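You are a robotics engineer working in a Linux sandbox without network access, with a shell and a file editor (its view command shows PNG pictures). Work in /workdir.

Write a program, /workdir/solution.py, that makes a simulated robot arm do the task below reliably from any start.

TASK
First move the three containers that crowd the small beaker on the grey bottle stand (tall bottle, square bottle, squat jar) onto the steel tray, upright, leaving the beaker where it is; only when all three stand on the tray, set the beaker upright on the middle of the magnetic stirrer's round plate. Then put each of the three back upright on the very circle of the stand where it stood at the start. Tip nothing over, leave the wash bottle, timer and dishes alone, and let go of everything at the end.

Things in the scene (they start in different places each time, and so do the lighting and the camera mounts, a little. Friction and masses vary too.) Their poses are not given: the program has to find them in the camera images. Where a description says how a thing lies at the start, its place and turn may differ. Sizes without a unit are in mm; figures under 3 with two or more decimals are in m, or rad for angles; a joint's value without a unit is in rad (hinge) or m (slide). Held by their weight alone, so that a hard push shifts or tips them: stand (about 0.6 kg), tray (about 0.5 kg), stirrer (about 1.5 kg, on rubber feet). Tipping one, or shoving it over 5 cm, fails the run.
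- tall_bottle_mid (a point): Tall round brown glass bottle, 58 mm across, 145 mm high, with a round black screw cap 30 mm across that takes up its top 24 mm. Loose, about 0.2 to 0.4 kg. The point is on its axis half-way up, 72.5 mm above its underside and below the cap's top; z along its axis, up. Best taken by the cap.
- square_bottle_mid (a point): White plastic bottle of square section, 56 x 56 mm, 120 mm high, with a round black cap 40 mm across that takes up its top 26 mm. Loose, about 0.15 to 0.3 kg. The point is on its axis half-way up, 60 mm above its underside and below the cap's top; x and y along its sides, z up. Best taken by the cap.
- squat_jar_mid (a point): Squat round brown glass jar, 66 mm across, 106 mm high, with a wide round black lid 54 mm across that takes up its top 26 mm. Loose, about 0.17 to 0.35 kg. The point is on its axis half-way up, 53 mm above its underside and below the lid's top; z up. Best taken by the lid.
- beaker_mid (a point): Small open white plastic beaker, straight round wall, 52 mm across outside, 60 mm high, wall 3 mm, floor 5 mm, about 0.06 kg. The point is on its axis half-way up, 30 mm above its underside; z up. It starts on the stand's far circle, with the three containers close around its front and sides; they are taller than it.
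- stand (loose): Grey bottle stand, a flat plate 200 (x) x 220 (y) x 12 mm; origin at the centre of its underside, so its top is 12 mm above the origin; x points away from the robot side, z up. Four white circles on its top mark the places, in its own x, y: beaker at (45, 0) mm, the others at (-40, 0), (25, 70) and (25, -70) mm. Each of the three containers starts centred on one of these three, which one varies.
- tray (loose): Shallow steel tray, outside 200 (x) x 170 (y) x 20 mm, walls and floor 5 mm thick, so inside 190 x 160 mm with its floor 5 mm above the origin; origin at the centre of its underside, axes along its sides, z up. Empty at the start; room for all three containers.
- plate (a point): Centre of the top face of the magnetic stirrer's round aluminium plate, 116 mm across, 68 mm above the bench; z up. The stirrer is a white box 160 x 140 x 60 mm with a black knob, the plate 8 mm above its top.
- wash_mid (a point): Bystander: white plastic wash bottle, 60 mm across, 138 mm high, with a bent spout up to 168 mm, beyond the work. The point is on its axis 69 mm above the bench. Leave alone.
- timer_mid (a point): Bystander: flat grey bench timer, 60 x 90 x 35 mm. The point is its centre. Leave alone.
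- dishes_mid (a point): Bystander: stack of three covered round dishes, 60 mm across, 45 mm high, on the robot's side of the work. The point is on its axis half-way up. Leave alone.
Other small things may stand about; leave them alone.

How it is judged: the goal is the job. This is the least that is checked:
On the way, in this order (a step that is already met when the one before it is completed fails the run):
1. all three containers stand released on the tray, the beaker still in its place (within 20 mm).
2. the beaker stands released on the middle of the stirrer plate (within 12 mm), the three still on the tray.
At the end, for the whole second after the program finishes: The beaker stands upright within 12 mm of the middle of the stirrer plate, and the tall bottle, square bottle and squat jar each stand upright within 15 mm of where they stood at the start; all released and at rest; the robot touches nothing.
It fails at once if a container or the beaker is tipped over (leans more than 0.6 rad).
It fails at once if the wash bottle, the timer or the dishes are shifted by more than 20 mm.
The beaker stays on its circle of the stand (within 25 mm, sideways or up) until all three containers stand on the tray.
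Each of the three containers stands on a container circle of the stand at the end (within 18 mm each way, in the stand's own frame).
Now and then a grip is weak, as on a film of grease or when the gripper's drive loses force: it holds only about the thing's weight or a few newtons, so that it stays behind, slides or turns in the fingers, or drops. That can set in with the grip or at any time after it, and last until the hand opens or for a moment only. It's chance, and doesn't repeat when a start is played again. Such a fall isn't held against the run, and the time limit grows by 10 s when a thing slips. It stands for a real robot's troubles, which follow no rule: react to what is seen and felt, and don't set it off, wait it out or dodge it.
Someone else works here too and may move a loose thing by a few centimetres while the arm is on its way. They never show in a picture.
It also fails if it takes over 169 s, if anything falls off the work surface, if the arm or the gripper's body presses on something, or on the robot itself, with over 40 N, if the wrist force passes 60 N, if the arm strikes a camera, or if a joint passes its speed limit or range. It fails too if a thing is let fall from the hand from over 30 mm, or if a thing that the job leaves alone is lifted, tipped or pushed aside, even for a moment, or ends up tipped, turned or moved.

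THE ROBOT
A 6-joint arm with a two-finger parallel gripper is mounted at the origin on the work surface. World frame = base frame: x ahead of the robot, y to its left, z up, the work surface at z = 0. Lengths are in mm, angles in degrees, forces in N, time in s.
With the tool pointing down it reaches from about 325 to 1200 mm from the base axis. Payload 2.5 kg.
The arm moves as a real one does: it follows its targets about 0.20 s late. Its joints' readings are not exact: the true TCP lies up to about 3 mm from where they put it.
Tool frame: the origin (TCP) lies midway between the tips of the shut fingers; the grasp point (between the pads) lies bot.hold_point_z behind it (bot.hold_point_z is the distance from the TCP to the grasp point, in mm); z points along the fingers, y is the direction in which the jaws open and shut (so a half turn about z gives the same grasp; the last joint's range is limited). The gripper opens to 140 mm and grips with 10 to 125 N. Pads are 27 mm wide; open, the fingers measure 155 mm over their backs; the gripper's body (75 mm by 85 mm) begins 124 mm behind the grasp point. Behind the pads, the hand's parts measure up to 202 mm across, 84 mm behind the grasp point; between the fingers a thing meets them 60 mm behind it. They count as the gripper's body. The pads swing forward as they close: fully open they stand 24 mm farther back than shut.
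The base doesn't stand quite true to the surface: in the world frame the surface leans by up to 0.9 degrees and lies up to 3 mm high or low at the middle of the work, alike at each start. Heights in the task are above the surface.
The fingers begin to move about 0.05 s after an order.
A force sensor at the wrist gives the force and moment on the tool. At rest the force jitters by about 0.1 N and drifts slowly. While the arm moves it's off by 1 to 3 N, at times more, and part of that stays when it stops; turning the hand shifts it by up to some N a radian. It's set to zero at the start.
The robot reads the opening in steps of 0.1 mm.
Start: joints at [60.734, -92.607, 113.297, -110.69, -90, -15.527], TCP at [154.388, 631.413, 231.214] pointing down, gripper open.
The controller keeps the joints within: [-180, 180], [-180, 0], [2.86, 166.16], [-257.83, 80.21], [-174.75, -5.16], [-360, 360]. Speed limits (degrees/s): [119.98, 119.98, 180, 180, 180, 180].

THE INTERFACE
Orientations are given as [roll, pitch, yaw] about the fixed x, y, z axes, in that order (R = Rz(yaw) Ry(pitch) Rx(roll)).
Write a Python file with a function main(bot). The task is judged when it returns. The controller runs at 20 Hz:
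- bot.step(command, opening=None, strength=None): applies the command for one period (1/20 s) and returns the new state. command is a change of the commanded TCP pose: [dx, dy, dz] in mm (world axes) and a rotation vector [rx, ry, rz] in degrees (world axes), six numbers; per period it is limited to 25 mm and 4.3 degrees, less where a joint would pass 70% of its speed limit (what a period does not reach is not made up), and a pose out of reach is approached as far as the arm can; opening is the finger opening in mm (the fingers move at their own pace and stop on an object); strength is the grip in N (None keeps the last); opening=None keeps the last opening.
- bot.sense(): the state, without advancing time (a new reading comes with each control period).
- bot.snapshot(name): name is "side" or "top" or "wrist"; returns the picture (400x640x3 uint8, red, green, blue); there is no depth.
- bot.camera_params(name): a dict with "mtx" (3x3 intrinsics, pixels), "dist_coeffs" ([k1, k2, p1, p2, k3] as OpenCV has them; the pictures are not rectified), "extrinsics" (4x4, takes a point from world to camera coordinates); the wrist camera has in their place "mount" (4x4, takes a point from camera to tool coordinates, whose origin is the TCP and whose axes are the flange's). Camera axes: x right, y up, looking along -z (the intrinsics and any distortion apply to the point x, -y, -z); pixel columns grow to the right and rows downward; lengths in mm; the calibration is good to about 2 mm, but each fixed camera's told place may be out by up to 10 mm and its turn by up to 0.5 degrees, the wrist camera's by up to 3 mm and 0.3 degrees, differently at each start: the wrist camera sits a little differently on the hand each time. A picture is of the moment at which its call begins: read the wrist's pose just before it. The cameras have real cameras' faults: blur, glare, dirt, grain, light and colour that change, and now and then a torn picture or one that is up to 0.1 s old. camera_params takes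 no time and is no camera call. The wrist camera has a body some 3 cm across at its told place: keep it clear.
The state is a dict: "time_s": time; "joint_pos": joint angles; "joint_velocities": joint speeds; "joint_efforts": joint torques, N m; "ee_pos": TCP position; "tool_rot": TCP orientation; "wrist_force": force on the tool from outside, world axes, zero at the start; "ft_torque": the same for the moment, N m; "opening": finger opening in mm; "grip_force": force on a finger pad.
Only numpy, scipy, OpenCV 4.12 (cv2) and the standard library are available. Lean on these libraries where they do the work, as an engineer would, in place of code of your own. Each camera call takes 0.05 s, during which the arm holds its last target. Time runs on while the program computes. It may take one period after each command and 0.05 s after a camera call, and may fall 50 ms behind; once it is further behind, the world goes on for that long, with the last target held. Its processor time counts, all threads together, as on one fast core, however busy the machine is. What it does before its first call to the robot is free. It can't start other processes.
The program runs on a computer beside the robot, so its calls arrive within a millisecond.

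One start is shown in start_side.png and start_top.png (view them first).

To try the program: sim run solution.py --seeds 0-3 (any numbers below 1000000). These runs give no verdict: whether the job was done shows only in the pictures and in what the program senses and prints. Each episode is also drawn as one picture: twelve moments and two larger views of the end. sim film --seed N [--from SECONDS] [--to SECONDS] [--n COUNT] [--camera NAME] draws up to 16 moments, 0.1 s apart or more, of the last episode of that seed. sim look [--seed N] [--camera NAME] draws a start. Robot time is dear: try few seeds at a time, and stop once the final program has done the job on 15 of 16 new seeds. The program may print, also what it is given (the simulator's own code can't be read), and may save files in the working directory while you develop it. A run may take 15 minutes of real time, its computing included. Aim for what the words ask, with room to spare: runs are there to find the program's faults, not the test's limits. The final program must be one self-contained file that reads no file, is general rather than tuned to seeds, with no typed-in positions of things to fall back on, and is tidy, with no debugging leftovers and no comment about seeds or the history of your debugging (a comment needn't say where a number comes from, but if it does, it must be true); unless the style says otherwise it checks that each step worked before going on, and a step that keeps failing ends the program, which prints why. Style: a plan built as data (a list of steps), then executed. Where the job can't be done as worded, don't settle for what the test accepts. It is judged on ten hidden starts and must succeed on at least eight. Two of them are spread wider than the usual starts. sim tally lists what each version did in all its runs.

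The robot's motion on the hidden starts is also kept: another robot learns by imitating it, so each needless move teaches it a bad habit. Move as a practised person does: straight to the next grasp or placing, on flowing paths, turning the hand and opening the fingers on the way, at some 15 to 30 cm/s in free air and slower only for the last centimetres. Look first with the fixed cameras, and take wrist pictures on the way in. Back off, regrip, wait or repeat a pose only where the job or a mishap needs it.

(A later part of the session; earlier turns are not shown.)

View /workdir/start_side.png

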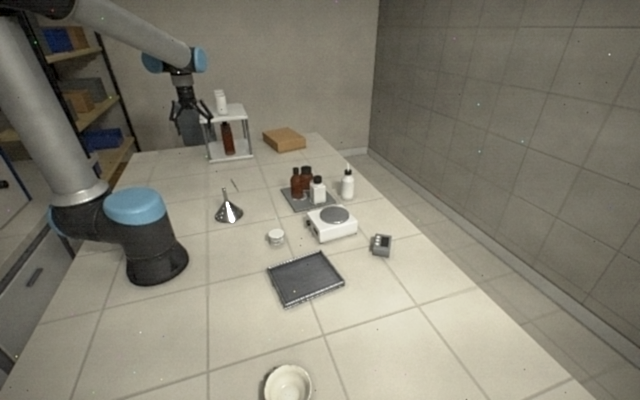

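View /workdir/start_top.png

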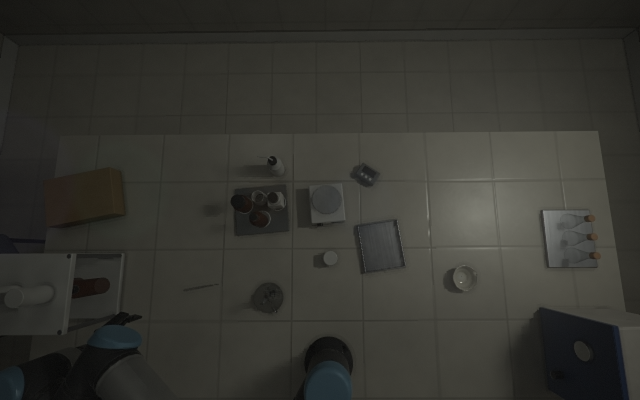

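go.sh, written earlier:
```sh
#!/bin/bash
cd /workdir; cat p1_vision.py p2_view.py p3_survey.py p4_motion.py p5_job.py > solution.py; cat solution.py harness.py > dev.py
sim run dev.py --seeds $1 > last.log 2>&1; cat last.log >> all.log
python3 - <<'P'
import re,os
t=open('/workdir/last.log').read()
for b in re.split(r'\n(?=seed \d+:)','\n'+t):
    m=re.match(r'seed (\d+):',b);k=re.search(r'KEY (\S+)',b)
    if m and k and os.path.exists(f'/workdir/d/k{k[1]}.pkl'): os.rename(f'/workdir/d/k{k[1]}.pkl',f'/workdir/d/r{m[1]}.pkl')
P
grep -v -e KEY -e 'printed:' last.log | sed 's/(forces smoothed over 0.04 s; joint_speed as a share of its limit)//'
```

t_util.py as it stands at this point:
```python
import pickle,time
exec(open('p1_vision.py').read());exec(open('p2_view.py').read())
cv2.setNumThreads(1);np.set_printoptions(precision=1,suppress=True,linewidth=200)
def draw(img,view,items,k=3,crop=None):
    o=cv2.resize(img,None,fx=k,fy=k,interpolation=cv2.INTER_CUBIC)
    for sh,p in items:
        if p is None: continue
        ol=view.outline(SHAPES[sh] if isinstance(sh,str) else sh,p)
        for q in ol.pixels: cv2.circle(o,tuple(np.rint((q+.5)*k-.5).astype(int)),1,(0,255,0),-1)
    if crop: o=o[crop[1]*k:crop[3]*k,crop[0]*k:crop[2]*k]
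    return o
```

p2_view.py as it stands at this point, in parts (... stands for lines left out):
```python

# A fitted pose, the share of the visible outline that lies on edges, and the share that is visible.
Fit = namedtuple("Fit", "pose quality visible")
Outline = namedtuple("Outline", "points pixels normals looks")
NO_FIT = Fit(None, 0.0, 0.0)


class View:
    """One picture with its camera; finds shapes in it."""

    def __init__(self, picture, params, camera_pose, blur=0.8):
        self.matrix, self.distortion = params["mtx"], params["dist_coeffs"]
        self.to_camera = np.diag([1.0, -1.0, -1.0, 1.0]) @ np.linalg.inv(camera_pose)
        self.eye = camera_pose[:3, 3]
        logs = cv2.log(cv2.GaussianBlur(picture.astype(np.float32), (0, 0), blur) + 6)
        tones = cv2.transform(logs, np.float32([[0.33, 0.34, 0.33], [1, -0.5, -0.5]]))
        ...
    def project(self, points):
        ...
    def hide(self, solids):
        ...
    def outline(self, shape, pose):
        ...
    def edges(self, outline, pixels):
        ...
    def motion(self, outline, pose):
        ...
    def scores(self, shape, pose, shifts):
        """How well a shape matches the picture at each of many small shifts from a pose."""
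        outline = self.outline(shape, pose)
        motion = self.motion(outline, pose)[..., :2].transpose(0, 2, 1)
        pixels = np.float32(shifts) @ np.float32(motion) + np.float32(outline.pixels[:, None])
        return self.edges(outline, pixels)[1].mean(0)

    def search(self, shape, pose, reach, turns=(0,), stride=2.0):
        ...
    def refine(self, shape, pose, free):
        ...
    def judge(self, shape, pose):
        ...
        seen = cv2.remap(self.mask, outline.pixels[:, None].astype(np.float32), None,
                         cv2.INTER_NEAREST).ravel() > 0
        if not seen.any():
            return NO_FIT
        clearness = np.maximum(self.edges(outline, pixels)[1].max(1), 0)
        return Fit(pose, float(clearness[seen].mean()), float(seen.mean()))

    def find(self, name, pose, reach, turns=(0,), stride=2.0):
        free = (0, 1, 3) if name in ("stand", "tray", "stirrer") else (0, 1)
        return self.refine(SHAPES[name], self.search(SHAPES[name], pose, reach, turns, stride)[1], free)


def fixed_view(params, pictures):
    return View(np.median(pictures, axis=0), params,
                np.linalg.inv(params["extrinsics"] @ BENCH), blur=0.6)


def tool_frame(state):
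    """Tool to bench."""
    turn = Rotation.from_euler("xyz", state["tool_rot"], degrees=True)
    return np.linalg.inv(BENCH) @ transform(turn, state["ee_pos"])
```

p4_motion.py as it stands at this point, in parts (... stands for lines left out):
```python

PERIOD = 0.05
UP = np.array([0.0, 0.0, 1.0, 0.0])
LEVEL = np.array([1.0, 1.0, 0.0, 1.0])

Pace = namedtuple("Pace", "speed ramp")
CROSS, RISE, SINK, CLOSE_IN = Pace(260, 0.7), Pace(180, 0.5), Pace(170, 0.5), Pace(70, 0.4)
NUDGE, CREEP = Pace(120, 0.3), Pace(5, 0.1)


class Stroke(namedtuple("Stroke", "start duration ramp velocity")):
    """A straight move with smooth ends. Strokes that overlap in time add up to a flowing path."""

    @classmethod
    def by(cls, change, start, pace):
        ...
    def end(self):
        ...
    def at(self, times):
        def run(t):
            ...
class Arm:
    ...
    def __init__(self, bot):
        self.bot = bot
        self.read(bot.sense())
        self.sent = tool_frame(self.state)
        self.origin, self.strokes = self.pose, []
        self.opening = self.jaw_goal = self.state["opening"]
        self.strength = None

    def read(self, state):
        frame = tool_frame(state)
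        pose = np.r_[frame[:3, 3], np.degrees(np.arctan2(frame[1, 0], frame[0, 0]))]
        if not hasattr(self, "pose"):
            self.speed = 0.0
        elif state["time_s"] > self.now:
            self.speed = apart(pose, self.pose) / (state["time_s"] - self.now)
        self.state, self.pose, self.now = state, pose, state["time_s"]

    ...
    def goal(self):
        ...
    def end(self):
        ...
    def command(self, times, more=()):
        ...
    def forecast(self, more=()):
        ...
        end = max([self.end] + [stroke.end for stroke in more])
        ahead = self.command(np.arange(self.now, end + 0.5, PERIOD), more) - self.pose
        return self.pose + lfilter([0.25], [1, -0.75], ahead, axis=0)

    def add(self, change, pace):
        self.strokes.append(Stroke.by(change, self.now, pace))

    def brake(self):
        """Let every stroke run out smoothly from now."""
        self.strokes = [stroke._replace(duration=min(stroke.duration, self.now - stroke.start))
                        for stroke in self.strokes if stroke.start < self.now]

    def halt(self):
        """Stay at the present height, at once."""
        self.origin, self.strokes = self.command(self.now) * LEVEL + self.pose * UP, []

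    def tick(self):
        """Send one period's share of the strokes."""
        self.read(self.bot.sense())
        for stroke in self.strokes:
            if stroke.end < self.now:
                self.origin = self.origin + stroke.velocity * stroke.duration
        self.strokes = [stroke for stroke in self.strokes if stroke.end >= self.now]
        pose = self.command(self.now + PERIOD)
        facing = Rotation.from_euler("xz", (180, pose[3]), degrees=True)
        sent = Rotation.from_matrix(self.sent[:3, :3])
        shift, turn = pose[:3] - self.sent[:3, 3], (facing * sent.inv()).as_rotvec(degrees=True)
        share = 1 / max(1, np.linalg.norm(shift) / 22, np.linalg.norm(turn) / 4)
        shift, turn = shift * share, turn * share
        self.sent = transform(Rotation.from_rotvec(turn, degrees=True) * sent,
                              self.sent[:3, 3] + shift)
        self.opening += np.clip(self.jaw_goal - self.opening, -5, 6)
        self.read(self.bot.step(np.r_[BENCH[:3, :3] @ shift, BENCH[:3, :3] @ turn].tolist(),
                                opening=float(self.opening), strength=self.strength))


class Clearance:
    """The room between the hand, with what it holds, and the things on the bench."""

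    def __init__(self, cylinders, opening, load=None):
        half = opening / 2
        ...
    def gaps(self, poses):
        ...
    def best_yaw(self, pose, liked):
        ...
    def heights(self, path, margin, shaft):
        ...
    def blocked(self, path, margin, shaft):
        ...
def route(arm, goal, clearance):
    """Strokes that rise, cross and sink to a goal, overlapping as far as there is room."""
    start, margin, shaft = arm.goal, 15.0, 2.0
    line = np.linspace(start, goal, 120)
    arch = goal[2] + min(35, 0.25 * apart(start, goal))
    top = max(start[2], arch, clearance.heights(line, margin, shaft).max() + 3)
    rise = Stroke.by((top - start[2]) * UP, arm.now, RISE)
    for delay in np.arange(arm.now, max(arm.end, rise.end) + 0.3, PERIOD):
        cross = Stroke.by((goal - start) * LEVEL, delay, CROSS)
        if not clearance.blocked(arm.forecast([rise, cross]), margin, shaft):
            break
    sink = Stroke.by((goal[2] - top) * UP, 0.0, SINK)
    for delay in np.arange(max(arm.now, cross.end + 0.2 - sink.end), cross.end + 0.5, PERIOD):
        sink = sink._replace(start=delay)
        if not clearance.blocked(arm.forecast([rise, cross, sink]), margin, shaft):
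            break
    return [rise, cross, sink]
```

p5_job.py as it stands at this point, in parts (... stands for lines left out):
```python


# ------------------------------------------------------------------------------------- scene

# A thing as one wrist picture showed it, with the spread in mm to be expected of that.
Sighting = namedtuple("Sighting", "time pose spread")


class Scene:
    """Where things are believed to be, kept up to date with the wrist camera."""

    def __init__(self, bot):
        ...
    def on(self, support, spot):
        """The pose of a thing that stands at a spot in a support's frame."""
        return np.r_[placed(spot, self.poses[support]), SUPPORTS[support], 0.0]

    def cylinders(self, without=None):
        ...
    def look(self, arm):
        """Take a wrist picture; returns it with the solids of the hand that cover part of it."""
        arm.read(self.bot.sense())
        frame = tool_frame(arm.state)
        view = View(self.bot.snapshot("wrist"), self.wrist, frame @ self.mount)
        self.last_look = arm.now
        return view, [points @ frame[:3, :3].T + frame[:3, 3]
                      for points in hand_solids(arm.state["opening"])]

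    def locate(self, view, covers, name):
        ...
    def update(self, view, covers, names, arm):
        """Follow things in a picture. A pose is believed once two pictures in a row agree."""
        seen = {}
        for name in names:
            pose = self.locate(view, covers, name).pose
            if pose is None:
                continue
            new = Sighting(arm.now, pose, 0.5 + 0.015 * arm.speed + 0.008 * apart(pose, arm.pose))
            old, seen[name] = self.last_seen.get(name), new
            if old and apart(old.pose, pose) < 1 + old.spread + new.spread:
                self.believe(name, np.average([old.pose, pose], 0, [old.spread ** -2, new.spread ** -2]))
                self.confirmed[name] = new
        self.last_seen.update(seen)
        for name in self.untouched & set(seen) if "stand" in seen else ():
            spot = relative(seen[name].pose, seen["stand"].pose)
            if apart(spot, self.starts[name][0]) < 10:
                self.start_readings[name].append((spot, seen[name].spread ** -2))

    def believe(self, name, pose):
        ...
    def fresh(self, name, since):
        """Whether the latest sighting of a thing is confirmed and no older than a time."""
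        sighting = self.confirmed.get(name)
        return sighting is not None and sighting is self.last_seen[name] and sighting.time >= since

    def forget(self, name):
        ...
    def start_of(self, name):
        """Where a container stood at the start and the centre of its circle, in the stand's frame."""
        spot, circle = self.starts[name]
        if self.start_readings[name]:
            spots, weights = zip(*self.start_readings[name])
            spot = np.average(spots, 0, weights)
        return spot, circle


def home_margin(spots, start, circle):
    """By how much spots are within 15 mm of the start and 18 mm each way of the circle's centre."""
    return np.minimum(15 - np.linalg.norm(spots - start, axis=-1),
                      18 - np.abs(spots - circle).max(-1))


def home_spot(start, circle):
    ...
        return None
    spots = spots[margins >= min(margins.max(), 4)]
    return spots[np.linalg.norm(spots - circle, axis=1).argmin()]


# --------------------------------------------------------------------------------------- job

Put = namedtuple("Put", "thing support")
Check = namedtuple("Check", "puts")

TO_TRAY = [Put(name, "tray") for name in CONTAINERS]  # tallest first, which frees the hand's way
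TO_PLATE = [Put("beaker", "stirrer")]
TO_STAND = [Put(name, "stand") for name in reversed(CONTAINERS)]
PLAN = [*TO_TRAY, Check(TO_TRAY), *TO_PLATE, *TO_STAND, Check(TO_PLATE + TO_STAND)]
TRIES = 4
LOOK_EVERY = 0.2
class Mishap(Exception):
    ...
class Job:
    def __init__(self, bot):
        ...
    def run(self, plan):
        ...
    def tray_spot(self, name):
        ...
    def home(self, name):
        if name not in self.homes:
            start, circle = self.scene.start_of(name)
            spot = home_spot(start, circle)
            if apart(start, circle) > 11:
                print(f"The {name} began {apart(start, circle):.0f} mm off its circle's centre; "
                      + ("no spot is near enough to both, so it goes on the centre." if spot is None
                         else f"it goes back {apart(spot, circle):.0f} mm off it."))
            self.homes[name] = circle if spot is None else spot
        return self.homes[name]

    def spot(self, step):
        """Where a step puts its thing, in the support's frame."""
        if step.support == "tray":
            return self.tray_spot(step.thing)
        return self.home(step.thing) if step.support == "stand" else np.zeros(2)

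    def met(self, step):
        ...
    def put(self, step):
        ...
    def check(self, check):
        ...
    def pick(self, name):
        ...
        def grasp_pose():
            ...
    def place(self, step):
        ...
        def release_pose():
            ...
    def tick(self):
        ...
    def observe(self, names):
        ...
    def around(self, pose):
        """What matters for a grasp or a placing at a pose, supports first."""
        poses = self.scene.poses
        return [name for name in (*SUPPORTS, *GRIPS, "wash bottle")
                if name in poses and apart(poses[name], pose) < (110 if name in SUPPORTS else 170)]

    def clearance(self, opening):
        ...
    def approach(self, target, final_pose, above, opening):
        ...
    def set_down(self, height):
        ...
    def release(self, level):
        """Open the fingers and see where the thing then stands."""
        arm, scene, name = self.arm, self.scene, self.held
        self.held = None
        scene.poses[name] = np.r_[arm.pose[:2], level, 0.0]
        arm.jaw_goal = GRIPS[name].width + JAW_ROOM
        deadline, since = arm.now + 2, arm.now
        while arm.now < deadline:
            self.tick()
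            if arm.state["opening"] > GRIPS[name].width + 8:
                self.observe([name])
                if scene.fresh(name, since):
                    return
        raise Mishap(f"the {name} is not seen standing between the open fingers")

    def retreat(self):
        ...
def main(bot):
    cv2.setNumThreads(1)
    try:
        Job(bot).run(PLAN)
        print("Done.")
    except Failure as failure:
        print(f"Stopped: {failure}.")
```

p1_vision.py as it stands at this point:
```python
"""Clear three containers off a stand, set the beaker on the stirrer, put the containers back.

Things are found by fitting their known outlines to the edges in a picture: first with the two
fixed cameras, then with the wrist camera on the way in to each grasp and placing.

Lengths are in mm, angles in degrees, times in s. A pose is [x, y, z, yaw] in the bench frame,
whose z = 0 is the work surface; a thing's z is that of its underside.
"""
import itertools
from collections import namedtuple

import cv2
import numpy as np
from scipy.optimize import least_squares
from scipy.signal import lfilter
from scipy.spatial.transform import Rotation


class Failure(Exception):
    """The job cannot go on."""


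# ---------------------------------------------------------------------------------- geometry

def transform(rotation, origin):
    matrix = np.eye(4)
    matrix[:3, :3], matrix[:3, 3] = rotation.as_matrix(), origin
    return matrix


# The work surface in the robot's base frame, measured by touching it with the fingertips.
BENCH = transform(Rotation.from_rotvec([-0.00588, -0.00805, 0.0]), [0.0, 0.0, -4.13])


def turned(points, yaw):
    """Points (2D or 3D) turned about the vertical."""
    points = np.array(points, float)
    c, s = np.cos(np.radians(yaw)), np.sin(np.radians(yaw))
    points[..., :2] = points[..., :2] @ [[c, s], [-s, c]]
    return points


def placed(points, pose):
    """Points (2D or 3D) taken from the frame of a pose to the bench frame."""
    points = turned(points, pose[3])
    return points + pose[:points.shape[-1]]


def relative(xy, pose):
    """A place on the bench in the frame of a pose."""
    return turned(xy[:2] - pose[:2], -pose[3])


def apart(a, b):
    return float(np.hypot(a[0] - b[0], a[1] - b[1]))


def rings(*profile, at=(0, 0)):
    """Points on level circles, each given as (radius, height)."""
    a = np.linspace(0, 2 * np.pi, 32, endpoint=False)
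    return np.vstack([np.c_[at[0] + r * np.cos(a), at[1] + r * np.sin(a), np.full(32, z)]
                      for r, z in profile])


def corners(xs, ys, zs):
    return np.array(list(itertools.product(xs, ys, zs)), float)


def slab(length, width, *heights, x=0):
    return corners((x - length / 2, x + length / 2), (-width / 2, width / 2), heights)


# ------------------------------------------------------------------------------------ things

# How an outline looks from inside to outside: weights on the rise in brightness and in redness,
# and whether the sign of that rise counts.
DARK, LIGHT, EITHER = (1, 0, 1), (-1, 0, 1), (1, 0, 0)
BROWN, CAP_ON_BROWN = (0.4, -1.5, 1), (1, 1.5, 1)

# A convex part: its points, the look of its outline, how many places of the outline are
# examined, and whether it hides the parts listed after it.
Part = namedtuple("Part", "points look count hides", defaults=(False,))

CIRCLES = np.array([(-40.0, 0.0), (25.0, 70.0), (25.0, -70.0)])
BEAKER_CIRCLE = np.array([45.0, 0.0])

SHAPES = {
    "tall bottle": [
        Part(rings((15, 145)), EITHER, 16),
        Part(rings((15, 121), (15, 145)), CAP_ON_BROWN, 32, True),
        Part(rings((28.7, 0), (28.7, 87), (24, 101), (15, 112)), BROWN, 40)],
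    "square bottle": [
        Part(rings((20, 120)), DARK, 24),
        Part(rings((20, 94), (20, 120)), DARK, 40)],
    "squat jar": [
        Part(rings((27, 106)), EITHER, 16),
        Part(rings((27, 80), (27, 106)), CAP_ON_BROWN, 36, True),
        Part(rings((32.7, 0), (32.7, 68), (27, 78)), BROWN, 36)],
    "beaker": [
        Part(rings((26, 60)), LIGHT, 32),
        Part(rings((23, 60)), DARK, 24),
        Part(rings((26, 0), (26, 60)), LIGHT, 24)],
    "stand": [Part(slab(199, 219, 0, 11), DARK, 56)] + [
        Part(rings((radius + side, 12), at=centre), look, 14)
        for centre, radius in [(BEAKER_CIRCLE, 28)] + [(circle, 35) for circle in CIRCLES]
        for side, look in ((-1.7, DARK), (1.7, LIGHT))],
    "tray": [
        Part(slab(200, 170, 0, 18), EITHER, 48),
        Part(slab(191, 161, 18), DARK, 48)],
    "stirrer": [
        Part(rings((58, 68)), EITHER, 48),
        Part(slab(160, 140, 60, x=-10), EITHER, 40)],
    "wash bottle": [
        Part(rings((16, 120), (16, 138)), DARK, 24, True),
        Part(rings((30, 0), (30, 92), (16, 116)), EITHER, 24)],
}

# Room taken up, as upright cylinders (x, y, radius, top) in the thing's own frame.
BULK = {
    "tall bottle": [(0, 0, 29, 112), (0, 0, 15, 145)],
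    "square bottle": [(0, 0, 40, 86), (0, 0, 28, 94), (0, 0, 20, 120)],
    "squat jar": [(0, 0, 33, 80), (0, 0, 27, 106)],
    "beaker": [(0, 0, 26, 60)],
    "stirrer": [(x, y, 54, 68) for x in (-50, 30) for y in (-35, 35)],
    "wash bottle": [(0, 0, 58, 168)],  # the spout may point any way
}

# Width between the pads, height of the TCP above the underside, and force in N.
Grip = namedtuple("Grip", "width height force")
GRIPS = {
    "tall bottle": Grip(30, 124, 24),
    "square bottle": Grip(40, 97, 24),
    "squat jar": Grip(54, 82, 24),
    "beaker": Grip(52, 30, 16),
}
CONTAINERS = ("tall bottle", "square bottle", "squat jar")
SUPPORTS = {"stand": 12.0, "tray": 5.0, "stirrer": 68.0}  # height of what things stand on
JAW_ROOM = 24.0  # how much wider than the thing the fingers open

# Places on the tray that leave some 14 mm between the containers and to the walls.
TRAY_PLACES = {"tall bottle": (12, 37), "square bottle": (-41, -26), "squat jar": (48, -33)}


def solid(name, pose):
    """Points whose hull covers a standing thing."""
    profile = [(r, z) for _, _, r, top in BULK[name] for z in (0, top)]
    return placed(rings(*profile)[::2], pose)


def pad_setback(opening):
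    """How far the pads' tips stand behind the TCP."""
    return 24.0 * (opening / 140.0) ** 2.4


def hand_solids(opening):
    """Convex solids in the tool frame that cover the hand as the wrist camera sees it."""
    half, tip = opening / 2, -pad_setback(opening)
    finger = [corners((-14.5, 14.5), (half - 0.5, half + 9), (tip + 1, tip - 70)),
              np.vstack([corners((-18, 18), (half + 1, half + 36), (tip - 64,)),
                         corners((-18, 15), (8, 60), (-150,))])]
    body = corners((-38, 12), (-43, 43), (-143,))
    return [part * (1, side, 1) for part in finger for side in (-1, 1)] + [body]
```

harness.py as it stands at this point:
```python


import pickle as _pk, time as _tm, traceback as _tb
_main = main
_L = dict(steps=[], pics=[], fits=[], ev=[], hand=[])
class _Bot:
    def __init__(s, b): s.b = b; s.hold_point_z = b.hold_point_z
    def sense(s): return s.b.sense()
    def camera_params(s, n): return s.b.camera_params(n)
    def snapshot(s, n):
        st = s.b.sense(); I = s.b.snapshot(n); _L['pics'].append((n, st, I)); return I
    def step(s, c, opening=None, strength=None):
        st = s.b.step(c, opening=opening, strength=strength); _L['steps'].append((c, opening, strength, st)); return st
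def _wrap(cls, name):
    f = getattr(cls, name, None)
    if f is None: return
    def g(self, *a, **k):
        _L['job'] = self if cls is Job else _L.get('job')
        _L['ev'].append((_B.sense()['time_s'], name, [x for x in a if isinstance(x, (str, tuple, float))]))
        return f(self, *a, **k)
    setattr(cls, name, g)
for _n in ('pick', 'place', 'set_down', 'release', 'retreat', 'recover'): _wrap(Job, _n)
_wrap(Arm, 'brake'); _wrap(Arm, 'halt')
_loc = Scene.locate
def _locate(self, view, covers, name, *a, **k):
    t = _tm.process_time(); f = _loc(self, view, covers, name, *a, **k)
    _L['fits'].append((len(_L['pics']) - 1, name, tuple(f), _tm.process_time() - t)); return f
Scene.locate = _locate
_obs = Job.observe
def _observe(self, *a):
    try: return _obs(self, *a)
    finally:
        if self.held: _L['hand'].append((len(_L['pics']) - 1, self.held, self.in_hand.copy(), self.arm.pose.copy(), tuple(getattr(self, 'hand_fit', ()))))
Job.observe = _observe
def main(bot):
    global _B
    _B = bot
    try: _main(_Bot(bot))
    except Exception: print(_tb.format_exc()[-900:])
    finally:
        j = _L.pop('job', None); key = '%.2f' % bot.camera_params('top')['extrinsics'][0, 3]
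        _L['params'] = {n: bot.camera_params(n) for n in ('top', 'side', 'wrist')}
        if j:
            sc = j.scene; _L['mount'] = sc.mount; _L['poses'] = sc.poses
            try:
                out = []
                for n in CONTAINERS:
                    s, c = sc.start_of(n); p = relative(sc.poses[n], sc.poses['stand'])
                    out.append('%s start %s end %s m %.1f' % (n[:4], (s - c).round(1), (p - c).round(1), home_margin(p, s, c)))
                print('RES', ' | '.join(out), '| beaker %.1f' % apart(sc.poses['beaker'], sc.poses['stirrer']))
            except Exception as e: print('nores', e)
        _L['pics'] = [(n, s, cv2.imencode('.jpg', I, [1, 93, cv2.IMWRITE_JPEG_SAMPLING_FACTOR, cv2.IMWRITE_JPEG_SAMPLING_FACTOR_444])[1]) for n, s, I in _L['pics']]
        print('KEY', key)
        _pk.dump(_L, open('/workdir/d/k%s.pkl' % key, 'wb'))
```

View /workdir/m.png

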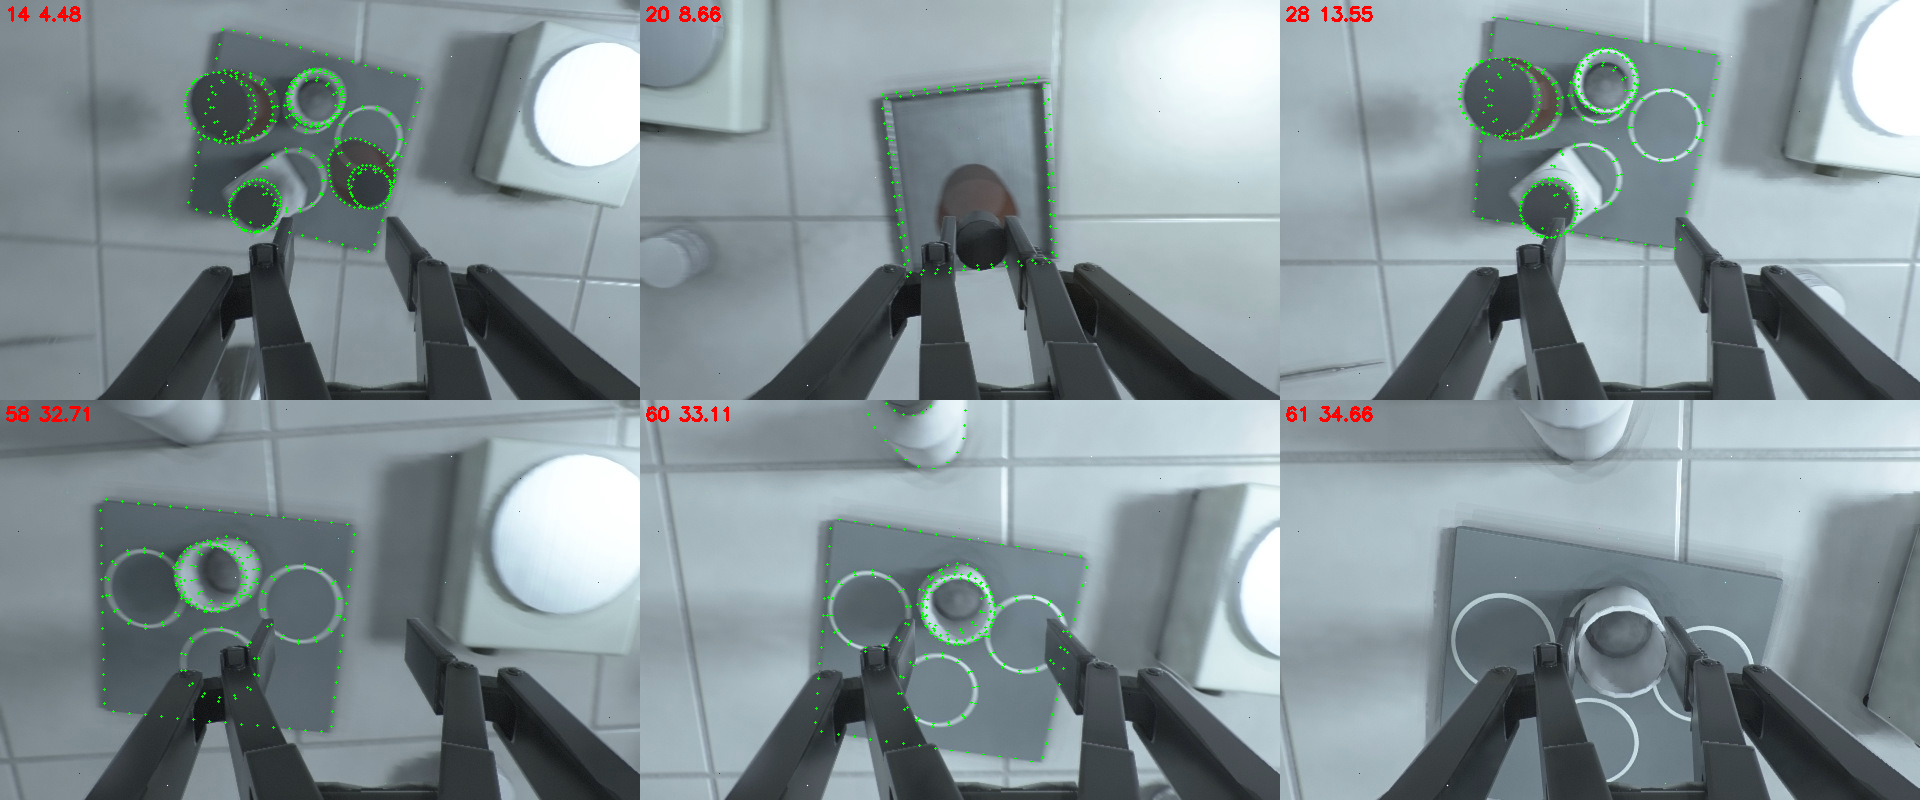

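```bash
cd /workdir; python3 - <<'E'
s=open('p2_view.py').read()
s=s.replace("motion = self.motion(outline, pose)[..., :2].transpose(0, 2, 1)","motion = self.motion(outline, pose)[..., :shifts.shape[1]].transpose(0, 2, 1)")
a=s.index("    def find(");b=s.index("def fixed_view")
s=s[:a]+'''    def find(self, name, pose, reach, turns=(0,), stride=2.0):
        """Search for a standing thing around a pose and fit it."""
        _, pose = self.search(SHAPES[name], pose, reach, turns, stride)
        return self.refine(SHAPES[name], pose, (0, 1, 3) if name in SUPPORTS else (0, 1))

    def find_height(self, name, pose):
        """Fit a held thing that may have slid down from a pose."""
        shifts = np.outer(np.arange(-22, 4.1, 0.7), (0, 0, 1))
        slide = shifts[self.scores(SHAPES[name], pose, shifts).argmax()]
        return self.refine(SHAPES[name], pose + (*slide, 0), (2,))


'''+s[b:]
open('p2_view.py','w').write(s)
s=open('p4_motion.py').read()
s=s.replace('''        """Stay at the present height, at once."""
        self.origin, self.strokes = self.command(self.now) * LEVEL + self.pose * UP, []''','''        """Stop where the arm is, at once."""
        self.origin, self.strokes = self.pose, []''')
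s=s.replace("cross.end + 0.2 - sink.end","cross.end + 0.3 - sink.end")
s=s.replace('''        self.read(bot.sense())
        self.sent = tool_frame(self.state)''','''        self.pose, self.speed, self.now = None, 0.0, np.inf
        self.read(bot.sense())
        self.sent = tool_frame(self.state)''').replace('''        if not hasattr(self, "pose"):
            self.speed = 0.0
        elif state''','''        if state''')
open('p4_motion.py','w').write(s)
E
cat > p5_job.py <<'E'


# ------------------------------------------------------------------------------------- scene

# A thing as one wrist picture showed it, with the spread in mm to be expected of that.
Sighting = namedtuple("Sighting", "time pose spread")


class Scene:
    """Where things are believed to stand, kept up to date with the wrist camera."""

    def __init__(self, bot):
        self.bot = bot
        params = {name: bot.camera_params(name) for name in ("top", "side", "wrist")}
        pictures = {name: [bot.snapshot(name) for _ in range(3)] for name in params}
        self.wrist = params["wrist"]
        self.mount = wrist_mount(self.wrist, pictures["wrist"], bot.sense()["opening"])
        views = [fixed_view(params[name], pictures[name]) for name in ("top", "side")]
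        self.poses = survey(views)
        self.starts = identify(views, self.poses["stand"])
        for name, (spot, _) in self.starts.items():
            self.poses[name] = self.on("stand", spot)
        self.poses["beaker"] = self.on("stand", BEAKER_CIRCLE)
        self.start_readings = {name: [] for name in CONTAINERS}
        self.untouched = set(CONTAINERS)
        self.last_seen = {}  # name: its latest sighting
        self.confirmed = {}  # name: its latest sighting that agreed with the one before

    def on(self, support, spot):
        """The pose of a thing that stands at a spot in a support's frame."""
        return np.r_[placed(spot, self.poses[support]), SUPPORTS[support], 0.0]

    def support_at(self, xy):
        for name, half_size in FOOTPRINTS.items():
            if (np.abs(relative(xy, self.poses[name])) < half_size).all():
                return name
        return None

    def standing_at(self, xy):
        return np.r_[xy[:2], SUPPORTS.get(self.support_at(xy), 0.0), 0.0]

    def around(self, pose):
        """What matters for a grasp or a placing at a pose, supports first."""
        return [name for name in (*SUPPORTS, *GRIPS, "wash bottle") if name in self.poses
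                and apart(self.poses[name], pose) < (130 if name in SUPPORTS else 170)]

    def cylinders(self, without=None):
        return [(*placed((x, y), pose), radius, pose[2] + top) for name, pose in self.poses.items()
                if name != without for x, y, radius, top in BULK.get(name, ())]

    def picture(self, arm):
        """Take a wrist picture; returns it with the solids of the hand that cover part of it."""
        arm.read(self.bot.sense())
        frame = tool_frame(arm.state)
        view = View(self.bot.snapshot("wrist"), self.wrist, frame @ self.mount)
        return view, [points @ frame[:3, :3].T + frame[:3, 3]
                      for points in hand_solids(arm.state["opening"])]

    def locate(self, view, covers, name, reach):
        """Fit a thing where it was. Look further if it is not there, or if a reach is given."""
        view.hide(covers + [solid(other, self.poses[other]) for other in GRIPS
                            if other != name and other in self.poses])
        pose = self.poses[name]
        if view.judge(SHAPES[name], pose).visible < 0.25 and reach <= NEARBY:
            return NO_FIT
        fit = view.find(name, pose, 5, stride=1.5)
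        if reach or fit.quality < 0.6:
            fit = better(fit, view.find(name, pose, reach or NEARBY, stride=3))
        if name in SUPPORTS and reach and fit.quality < 0.55:
            fit = better(fit, view.find(name, pose, reach, (-12, -8, -4, 4, 8, 12), stride=4))
        if name in GRIPS and reach > NEARBY and fit.quality:
            ground = self.standing_at(fit.pose)
            fit = view.find(name, ground, 2 + abs(ground[2] - pose[2]) / 2)
        return fit if fit.quality > 0.55 and fit.visible > 0.25 else NO_FIT

    def update(self, view, covers, reaches, arm):
        """Follow things in a picture. A pose is believed once two pictures in a row agree."""
        seen = {}
        for name, reach in reaches.items():
            pose = self.locate(view, covers, name, reach).pose
            if pose is None:
                continue
            new = Sighting(arm.now, pose, 0.5 + 0.015 * arm.speed + 0.008 * apart(pose, arm.pose))
            old, seen[name] = self.last_seen.get(name), new
            if old and apart(old.pose, pose) < 1 + old.spread + new.spread:
                weights = [old.spread ** -2, new.spread ** -2]
                self.believe(name, np.average([old.pose, pose], 0, weights))
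                self.confirmed[name] = new
        self.last_seen.update(seen)
        if "stand" in seen:
            for name in self.untouched & set(seen):
                spot = relative(seen[name].pose, seen["stand"].pose)
                if apart(spot, self.starts[name][0]) < 10:
                    self.start_readings[name].append((spot, seen[name].spread ** -2))

    def believe(self, name, pose):
        """Take a new pose. A support that has been moved takes along what stands on it, and
        the stand's first wrist fix takes the fixed cameras' error out of all the other poses."""
        old = self.poses[name]
        first_fix = name == "stand" and name not in self.confirmed and apart(old, pose) < 20
        for other, there in self.poses.items():
            if first_fix and other not in self.confirmed:
                self.poses[other] = there + (pose - old) * (1, 1, 0, 0)
            elif other in GRIPS and apart(old, pose) > 8 and self.support_at(there) == name:
                self.poses[other] = np.r_[placed(relative(there, old), pose), there[2:]]
        self.poses[name] = pose

    def fresh(self, name, since):
        """Whether the latest sighting of a thing is confirmed and no older than a time."""
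        sighting = self.confirmed.get(name)
        return sighting is not None and sighting is self.last_seen[name] and sighting.time >= since

    def forget(self, name):
        for record in (self.poses, self.last_seen, self.confirmed):
            record.pop(name, None)
        self.untouched.discard(name)

    def start_of(self, name):
        """Where a container stood at the start and the centre of its circle, in the stand's frame."""
        spot, circle = self.starts[name]
        if self.start_readings[name]:
            spots, weights = zip(*self.start_readings[name])
            spot = np.average(spots, 0, weights)
        return spot, circle


def home_margin(spots, start, circle):
    """By how much spots are within 15 mm of the start and 18 mm each way of the circle's centre."""
    return np.minimum(15 - np.linalg.norm(spots - start, axis=-1),
                      18 - np.abs(spots - circle).max(-1))


def home_spot(start, circle):
    """The circle's centre or, for a container that began well off it, the spot nearest to the
    centre that is also close enough to where it began. None if there is no such spot."""
    axis = np.arange(-18, 18.1, 0.25)
    spots = circle + np.dstack(np.meshgrid(axis, axis)).reshape(-1, 2)
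    margins = home_margin(spots, start, circle)
    if margins.max() < -1:
        return None
    spots = spots[margins >= min(margins.max(), 4)]
    return spots[np.linalg.norm(spots - circle, axis=1).argmin()]


# --------------------------------------------------------------------------------------- job

Put = namedtuple("Put", "thing support")
Check = namedtuple("Check", "puts")

TO_TRAY = [Put(name, "tray") for name in CONTAINERS]  # tallest first, which frees the hand's way
TO_PLATE = [Put("beaker", "stirrer")]
TO_STAND = [Put(name, "stand") for name in reversed(CONTAINERS)]
PLAN = [*TO_TRAY, Check(TO_TRAY), *TO_PLATE, *TO_STAND, Check(TO_PLATE + TO_STAND)]

TRIES = 5
LOOK_EVERY = 0.2


class Mishap(Exception):
    """A try at a step went wrong; another may work."""


class NotSeen(Mishap):
    def __init__(self, name):
        super().__init__(f"the {name} is not where it was expected")
        self.name = name


class Slipping(Mishap):
    """The grip gives way while the thing is still over the place it was taken from."""


class Dropped(Mishap):
    """The fingers have closed on nothing."""


@dataclass
class Load:
    """The thing in the hand."""
    name: str
    origin: np.ndarray  # where it stood
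    offset: np.ndarray  # of its underside from the TCP, in the frame of the hand's pose
    slid: float = 0.0
    weak_periods: int = 0
    lifting: bool = True

    def pose(self, hand):
        return np.r_[placed(self.offset, hand), 0.0] - self.slid * UP


class Job:
    def __init__(self, bot):
        self.scene = Scene(bot)
        self.arm = Arm(bot)
        self.load = None
        self.last_look = -np.inf
        self.tray_spots, self.home_spots = {}, {}

    def run(self, plan):
        for step in plan:
            if isinstance(step, Put):
                self.put(step)
            else:
                self.check(step)
        self.arm.add((max(top for *_, top in self.scene.cylinders()) + 20 - self.arm.goal[2]) * UP, RISE)
        self.arm.finish()

    # -- where things belong

    def tray_spot(self, name):
        """The layout is mirrored to keep the first bottle out of the way of the other two, and
        the lowest grasp away from the wash bottle."""
        if not self.tray_spots:
            poses = self.scene.poses
            wash, stand = (relative(poses[other], poses["tray"]) for other in ("wash bottle", "stand"))
            shunned = stand if np.linalg.norm(wash) > 200 else -wash
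            mirror = -np.copysign(1, (wash[0], shunned[1]))
            self.tray_spots = {thing: mirror * spot for thing, spot in TRAY_PLACES.items()}
        return self.tray_spots[name]

    def home(self, name):
        if name not in self.home_spots:
            start, circle = self.scene.start_of(name)
            spot = home_spot(start, circle)
            if spot is None or apart(spot, circle) > 1:
                print(f"The {name} began {apart(start, circle):.0f} mm off its circle's centre; "
                      + ("no spot is near enough to both, so it goes on the centre." if spot is None
                         else f"it goes back {apart(spot, circle):.0f} mm off it."))
            self.home_spots[name] = circle if spot is None else spot
        return self.home_spots[name]

    def spot(self, step):
        """Where a step puts its thing, in the support's frame."""
        if step.support == "tray":
            return self.tray_spot(step.thing)
        return self.home(step.thing) if step.support == "stand" else np.zeros(2)

    def met(self, step):
        """Whether a step's thing was last seen standing where the step puts it."""
        pose = self.scene.poses.get(step.thing)
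        if pose is None or abs(pose[2] - SUPPORTS[step.support]) > 3:
            return False
        spot, wanted = relative(pose, self.scene.poses[step.support]), self.spot(step)
        if step.support == "stand":
            reached, best = home_margin(np.array([spot, wanted]), *self.scene.start_of(step.thing))
            if best > -1 and reached < min(2, best - 1.5):
                return False
        return apart(spot, wanted) < (11 if step.support == "tray" else 7)

    # -- steps

    def put(self, step):
        mishap = None
        for _ in range(TRIES):
            try:
                if mishap:
                    self.recover(mishap)
                if not self.met(step):
                    if not self.load:
                        self.pick(step.thing)
                    self.place(step)
                if self.met(step):
                    return
                raise Mishap(f"the {step.thing} came to stand off its place")
            except Mishap as error:
                mishap = error
                print(f"At {self.arm.now:.1f} s {mishap}.")
        raise Failure(f"could not put the {step.thing} on the {step.support}: {mishap}")

    def check(self, check):
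        """Do again any of the steps whose result has been upset since."""
        for _ in range(TRIES):
            unmet = [step for step in check.puts if not self.met(step)]
            if not unmet:
                return
            print(f"At {self.arm.now:.1f} s the {unmet[0].thing} is no longer in its place.")
            self.put(unmet[0])
        raise Failure(f"the {unmet[0].thing} does not stay on the {unmet[0].support}")

    def pick(self, name):
        arm, scene, grip = self.arm, self.scene, GRIPS[name]
        opening = grip.width + JAW_ROOM

        def grasp_pose():
            pose = scene.poses[name] + grip.height * UP
            pose[3] = Clearance(scene.cylinders(name), opening).best_yaw(pose)
            return pose

        overlap = BULK[name][-1][3] - grip.height
        self.approach(name, grasp_pose, opening, above=overlap + 15, look_until=overlap + 6)
        free = arm.state["wrist_force"][2]
        while arm.pose[2] > arm.goal[2] + 2.5:
            self.tick()
            if arm.state["wrist_force"][2] - free > 8:
                arm.halt()
                arm.add(overlap * UP, CLOSE_IN)
                raise NotSeen(name)
        arm.jaw_goal, arm.strength = grip.width - 15, grip.force
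        deadline = arm.now + 1.0
        while arm.now < deadline and arm.state["grip_force"] < 0.7 * grip.force:
            self.tick()
        if abs(arm.state["opening"] - grip.width) > 5:
            arm.jaw_goal = opening
            raise NotSeen(name)
        origin = scene.poses[name]
        scene.forget(name)
        view, covers = scene.picture(arm)
        view.hide(covers)
        fit = view.find(name, np.r_[arm.pose[:2], origin[2:]], 4, stride=1)
        offset = relative(fit.pose, arm.pose) if fit.quality > 0.5 else (0, 0)
        self.load = Load(name, origin, np.r_[offset, origin[2] - arm.pose[2]])
        self.last_look = arm.now + 0.15

    def place(self, step):
        opening = GRIPS[step.thing].width + JAW_ROOM

        def release_pose():
            pose = self.scene.on(step.support, self.spot(step)) + GRIPS[step.thing].height * UP
            hand = np.r_[0, 0, 0, Clearance(self.scene.cylinders(), opening).best_yaw(pose)]
            return self.scene.on(step.support, self.spot(step)) - self.load.pose(hand) + hand

        self.approach(step.support, release_pose, opening, above=28, look_until=16, short=1.2)
        self.land(SUPPORTS[step.support])
        self.release()

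    def recover(self, mishap):
        """Get back to where every thing is either held or seen standing."""
        arm, scene, load = self.arm, self.scene, self.load
        if isinstance(mishap, Slipping):
            arm.halt()
            for _ in range(4):
                self.tick()
            self.look({})
            change = (load.origin - load.pose(arm.goal)) * (1, 1, 1, 0)
            arm.add(change + min(1.2, -change[2]) * UP, CLOSE_IN)
            self.land(load.origin[2])
            self.release()
        elif isinstance(mishap, Dropped):
            self.load = None
            if load.lifting:
                arm.halt()
            else:
                arm.brake()
            arm.jaw_goal = GRIPS[load.name].width + JAW_ROOM
            scene.poses[load.name] = load.origin if load.lifting else scene.standing_at(arm.pose)
            arm.finish()
            if not self.watch(load.name, NEARBY):
                self.search(load.name)
        elif isinstance(mishap, NotSeen):
            self.search(mishap.name)

    # -- sensing

    def tick(self):
        """One control period, minding the grip."""
        arm, load = self.arm, self.load
        arm.tick()
        if not load:
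            return
        grip = GRIPS[load.name]
        if arm.state["opening"] < grip.width - 7:
            raise Dropped(f"the {load.name} slipped out of the fingers")
        weak = arm.state["grip_force"] < 0.4 * grip.force
        load.weak_periods = load.weak_periods + 1 if weak else 0
        load.lifting = load.lifting and apart(arm.pose, load.origin) < 10
        if load.lifting and load.first_try and (load.weak_periods >= 3 or load.slid > 4):
            load.first_try = False
            raise Slipping(f"the {load.name} slides in the fingers")

    def look(self, reaches):
        """One wrist picture: follows the thing in the hand, and others to within a reach."""
        arm, load = self.arm, self.load
        view, covers = self.scene.picture(arm)
        self.last_look = arm.now
        if load:
            view.hide(covers)
            pose = load.pose(arm.pose)
            fit = view.find_height(load.name, pose)
            self.hand_fit = fit
            if fit.quality > 0.5 and abs(fit.pose[2] - pose[2]) > 1.5:
                load.slid += pose[2] - fit.pose[2]
            covers = covers + [solid(load.name, load.pose(arm.pose))]
        self.scene.update(view, covers, reaches, arm)

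    def watch(self, name, reach):
        """Take pictures until two agree on where a thing stands."""
        since = self.arm.now
        for _ in range(6):
            self.look({name: reach})
            if self.scene.fresh(name, since):
                return True
            self.tick()
        return False

    def search(self, name):
        """Look for a thing from above the place where it was last believed to be."""
        arm, pose = self.arm, self.scene.poses[name]
        arm.brake()
        vantage = np.r_[pose[:2] - (40, 0), 270 if self.load else 220, 0]
        arm.strokes += route(arm, vantage, self.clearance(arm.opening))
        while arm.now < arm.end or apart(arm.pose, vantage) > 1:
            self.tick()
        if not self.watch(name, 140):
            raise Failure(f"the {name} is not to be seen standing upright near where it was")

    # -- moves

    def clearance(self, opening):
        load = self.load
        hanging = load and (BULK[load.name][0][2], load.slid - load.offset[2])
        return Clearance(self.scene.cylinders(), opening, hanging)

    def approach(self, target, final_pose, opening, above, look_until, short=0.0):
        """Travel to a pose, steering by pictures of the target taken on the way. The descent
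        from just above it follows without a stop if the pictures agree by then. Returns with the
        last millimetres still under way."""
        arm, scene = self.arm, self.scene
        start, goal = arm.pose, final_pose()
        widest = max(opening, min(arm.state["opening"], 80))
        arm.strokes += route(arm, goal + above * UP, self.clearance(widest))
        descending, deadline = False, arm.end + 2.5
        while not descending or arm.pose[2] > goal[2] + look_until:
            distance = apart(arm.pose, goal)
            if not self.load and (apart(arm.pose, start) > 15 or distance < 15):
                arm.jaw_goal = opening
            waited = arm.now - self.last_look + 0.01
            if distance < 240 and waited > LOOK_EVERY:
                self.look(dict.fromkeys(scene.around(goal), 0) | {target: NEARBY})
                new = final_pose()
                if descending or abs(new[3] - goal[3]) <= 10:
                    new[3] = goal[3]
                change, goal = new - goal, new
                if descending and np.hypot(*change[:2]) > 5:
                    arm.halt()
                    replan = True
                else:
                    arm.nudge(change)
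                    replan = not descending and self.clearance(widest).blocked(arm.forecast(), 5, 6)
                if replan:
                    arm.brake()
                    arm.strokes += route(arm, goal + above * UP, self.clearance(widest))
                    descending, deadline = False, deadline + 1.5
            elif self.load and waited > 2 * LOOK_EVERY:
                self.look({})
            left = arm.command(arm.now) - arm.goal
            if (not descending and scene.fresh(target, arm.now - 0.5) and distance < 20
                    and np.hypot(*left[:2]) < 3 and abs(left[3]) < 2 and -3 < left[2] < 20):
                arm.add((short - above) * UP, CLOSE_IN)
                descending = True
            if not descending and arm.now > deadline:
                raise NotSeen(target)
            self.tick()

    def land(self, level):
        """Let the descent run out and creep on until the thing in the hand is felt to stand."""
        arm, load = self.arm, self.load
        arm.strokes.append(Stroke.by(-6 * UP, max(arm.now, arm.end - 0.15), CREEP))
        forces = [arm.state["wrist_force"][2]]
        while arm.end > arm.now:
            self.tick()
            force, gap = arm.state["wrist_force"][2], load.pose(arm.pose)[2] - level
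            if force - np.median(forces[-5:]) > (1.8 if gap < 2.5 else 5):
                break
            forces.append(force)
        arm.halt()
        if load.pose(arm.pose)[2] > level + 5:
            self.tick()
            self.look({})
            if load.pose(arm.pose)[2] > level + 5:
                raise Mishap(f"the {load.name} met something on the way down")

    def release(self):
        """Open the fingers and see where the thing then stands."""
        arm, load = self.arm, self.load
        self.load = None
        self.scene.poses[load.name] = self.scene.standing_at(load.pose(arm.pose))
        arm.jaw_goal = GRIPS[load.name].width + JAW_ROOM
        deadline = arm.now + 1.5
        while arm.now < deadline and arm.state["opening"] < GRIPS[load.name].width + 7:
            self.tick()
        if not self.watch(load.name, 0):
            raise NotSeen(load.name)


def main(bot):
    cv2.setNumThreads(1)
    job = None
    try:
        job = Job(bot)
        job.run(PLAN)
        print("Done: the beaker is on the stirrer and the three containers are back on the stand.")
    except Failure as failure:
        print(f"Stopped: {failure}.")
        if job:
            job.arm.brake()
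            job.arm.finish()
E
python3 - <<'E'
s=open('p5_job.py').read()
s=s.replace("    lifting: bool = True\n","    lifting: bool = True\n    first_try: bool = True\n")
open('p5_job.py','w').write(s)
s=open('p4_motion.py').read()
s=s.replace('''    def brake(self):''','''    def nudge(self, change):
        """Blend a correction into the strokes under way."""
        if change.any():
            ramp = max(self.end - self.now - 0.8, np.abs(change).max() / 30)
            self.add(change, Pace(120, float(np.clip(ramp, 0.2, 0.6))))

    def brake(self):''').replace("NUDGE, CREEP = Pace(120, 0.3), Pace(5, 0.1)","CREEP = Pace(5, 0.1)")
s=s.replace('''strength=self.strength))
''','''strength=self.strength))

    def finish(self):
        """Play what is left of the strokes, and let the arm and the fingers catch up."""
        end = self.end + 0.25
        while self.now < end:
            self.tick()
''')
open('p4_motion.py','w').write(s)
s=open('p1_vision.py').read()
s=s.replace("from collections import namedtuple\n","from collections import namedtuple\nfrom dataclasses import dataclass\n")
s=s.replace("JAW_ROOM =",'FOOTPRINTS = {"stand": (100, 110), "tray": (95, 80), "stirrer": (70, 70)}  # half sizes\nNEARBY = 48.0  # how far from its last place a thing is looked for\nJAW_ROOM =')
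open('p1_vision.py','w').write(s)
s=open('p2_view.py').read()
s=s.replace('''

class View:''','''

def better(fit, other):
    return other if other.quality > fit.quality and other.visible > 0.25 else fit


class View:''')
open('p2_view.py','w').write(s)
s=open('harness.py').read()
s=s.replace("'set_down', 'release', 'retreat', 'recover'","'land', 'release', 'search', 'recover'").replace("Job.observe","Job.look").replace("if self.held: _L['hand'].append((len(_L['pics']) - 1, self.held, self.in_hand.copy(),","if self.load: _L['hand'].append((len(_L['pics']) - 1, self.load.name, np.r_[self.load.offset, self.load.slid],")
s=s.replace("[x for x in a if isinstance(x, (str, tuple, float))]","[str(x) for x in a]")
open('harness.py','w').write(s)
E
time ./go.sh 7,3,0,1
```

```text
seed 7: ran (2.48 s, 0.72 s of it while the program computed)
  peaks : {'wrist_N': 0.03, 'joint_speed': 0.0}
    b.run(PLAN)
        ~~~~~~~^^^^^^
      File "/workdir/dev.py", line 774, in run
        self.put(step)
        ~~~~~~~~^^^^^^
      File "/workdir/dev.py", line 832, in put
        self.pick(step.thing)
        ~~~~~~~~~^^^^^^^^^^^^
      File "/workdir/dev.py", line 1088, in g
        return f(self, *a, **k)
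      File "/workdir/dev.py", line 862, in pick
        self.approach(name, grasp_pose, opening, above=overlap + 15, look_until=overlap + 6)
        ~~~~~~~~~~~~~^^^^^^^^^^^^^^^^^^^^^^^^^^^^^^^^^^^^^^^^^^^^^^^^^^^^^^^^^^^^^^^^^^^^^^^
      File "/workdir/dev.py", line 990, in approach
        start, goal = arm.pose, final_pose()
                                ~~~~~~~~~~^^
      File "/workdir/dev.py", line 858, in grasp_pose
        pose[3] = Clearance(scene.cylinders(name), opening).best_yaw(pose)
                  ~~~~~~~~~~~~~~~~~~~~~~~~~~~~~~~~~~~~~~~~~~~~~~~~~~^^^^^^
    TypeError: Clearance.best_yaw() missing 1 required positional argument: 'liked'
    
    RES tall start [-30.   10.5] end [-30.   10.5] m -12.0 | squa start [-6.  19.5] end [-6.  19.5] m -1.5 | squa start [1.5 0. ] end [1.5 0. ] m 15.0 | beaker 274.5
seed 3: ran (2.62 s, 0.87 s of it while the program computed)
  peaks : {'wrist_N': 0.03, 'joint_speed': 0.0}
    b.run(PLAN)
        ~~~~~~~^^^^^^
      File "/workdir/dev.py", line 774, in run
        self.put(step)
        ~~~~~~~~^^^^^^
      File "/workdir/dev.py", line 832, in put
        self.pick(step.thing)
        ~~~~~~~~~^^^^^^^^^^^^
      File "/workdir/dev.py", line 1088, in g
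        return f(self, *a, **k)
      File "/workdir/dev.py", line 862, in pick
        self.approach(name, grasp_pose, opening, above=overlap + 15, look_until=overlap + 6)
        ~~~~~~~~~~~~~^^^^^^^^^^^^^^^^^^^^^^^^^^^^^^^^^^^^^^^^^^^^^^^^^^^^^^^^^^^^^^^^^^^^^^^
      File "/workdir/dev.py", line 990, in approach
        start, goal = arm.pose, final_pose()
                                ~~~~~~~~~~^^
      File "/workdir/dev.py", line 858, in grasp_pose
        pose[3] = Clearance(scene.cylinders(name), opening).best_yaw(pose)
                  ~~~~~~~~~~~~~~~~~~~~~~~~~~~~~~~~~~~~~~~~~~~~~~~~~~^^^^^^
    TypeError: Clearance.best_yaw() missing 1 required positional argument: 'liked'
    
    RES tall start [-16.5 -19.5] end [-16.5 -19.5] m -1.5 | squa start [0. 0.] end [0. 0.] m 15.0 | squa start [ 3. -3.] end [ 3. -3.] m 15.0 | beaker 279.9
seed 0: ran (3.23 s, 1.48 s of it while the program computed)
  peaks : {'wrist_N': 0.03, 'joint_speed': 0.0}
    b.run(PLAN)
        ~~~~~~~^^^^^^
      File "/workdir/dev.py", line 774, in run
        self.put(step)
        ~~~~~~~~^^^^^^
      File "/workdir/dev.py", line 832, in put
        self.pick(step.thing)
        ~~~~~~~~~^^^^^^^^^^^^
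      File "/workdir/dev.py", line 1088, in g
        return f(self, *a, **k)
      File "/workdir/dev.py", line 862, in pick
        self.approach(name, grasp_pose, opening, above=overlap + 15, look_until=overlap + 6)
        ~~~~~~~~~~~~~^^^^^^^^^^^^^^^^^^^^^^^^^^^^^^^^^^^^^^^^^^^^^^^^^^^^^^^^^^^^^^^^^^^^^^^
      File "/workdir/dev.py", line 990, in approach
        start, goal = arm.pose, final_pose()
                                ~~~~~~~~~~^^
      File "/workdir/dev.py", line 858, in grasp_pose
        pose[3] = Clearance(scene.cylinders(name), opening).best_yaw(pose)
                  ~~~~~~~~~~~~~~~~~~~~~~~~~~~~~~~~~~~~~~~~~~~~~~~~~~^^^^^^
    TypeError: Clearance.best_yaw() missing 1 required positional argument: 'liked'
    
    RES tall start [-6.   7.5] end [-6.   7.5] m 10.5 | squa start [3. 0.] end [3. 0.] m 15.0 | squa start [0.  4.5] end [0.  4.5] m 13.5 | beaker 314.4
seed 1: ran (2.94 s, 1.19 s of it while the program computed)
  peaks : {'wrist_N': 0.03, 'joint_speed': 0.0}
    b.run(PLAN)
        ~~~~~~~^^^^^^
      File "/workdir/dev.py", line 774, in run
        self.put(step)
        ~~~~~~~~^^^^^^
      File "/workdir/dev.py", line 832, in put
        self.pick(step.thing)
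        ~~~~~~~~~^^^^^^^^^^^^
      File "/workdir/dev.py", line 1088, in g
        return f(self, *a, **k)
      File "/workdir/dev.py", line 862, in pick
        self.approach(name, grasp_pose, opening, above=overlap + 15, look_until=overlap + 6)
        ~~~~~~~~~~~~~^^^^^^^^^^^^^^^^^^^^^^^^^^^^^^^^^^^^^^^^^^^^^^^^^^^^^^^^^^^^^^^^^^^^^^^
      File "/workdir/dev.py", line 990, in approach
        start, goal = arm.pose, final_pose()
                                ~~~~~~~~~~^^
      File "/workdir/dev.py", line 858, in grasp_pose
        pose[3] = Clearance(scene.cylinders(name), opening).best_yaw(pose)
                  ~~~~~~~~~~~~~~~~~~~~~~~~~~~~~~~~~~~~~~~~~~~~~~~~~~^^^^^^
    TypeError: Clearance.best_yaw() missing 1 required positional argument: 'liked'
    
    RES tall start [ 0.  -1.5] end [ 0.  -1.5] m 15.0 | squa start [1.5 0. ] end [ 1.5 -0. ] m 15.0 | squa start [0. 0.] end [ 0. -0.] m 15.0 | beaker 310.2
4 run

real	0m8.856s
user	0m0.068s
sys	0m0.003s
```

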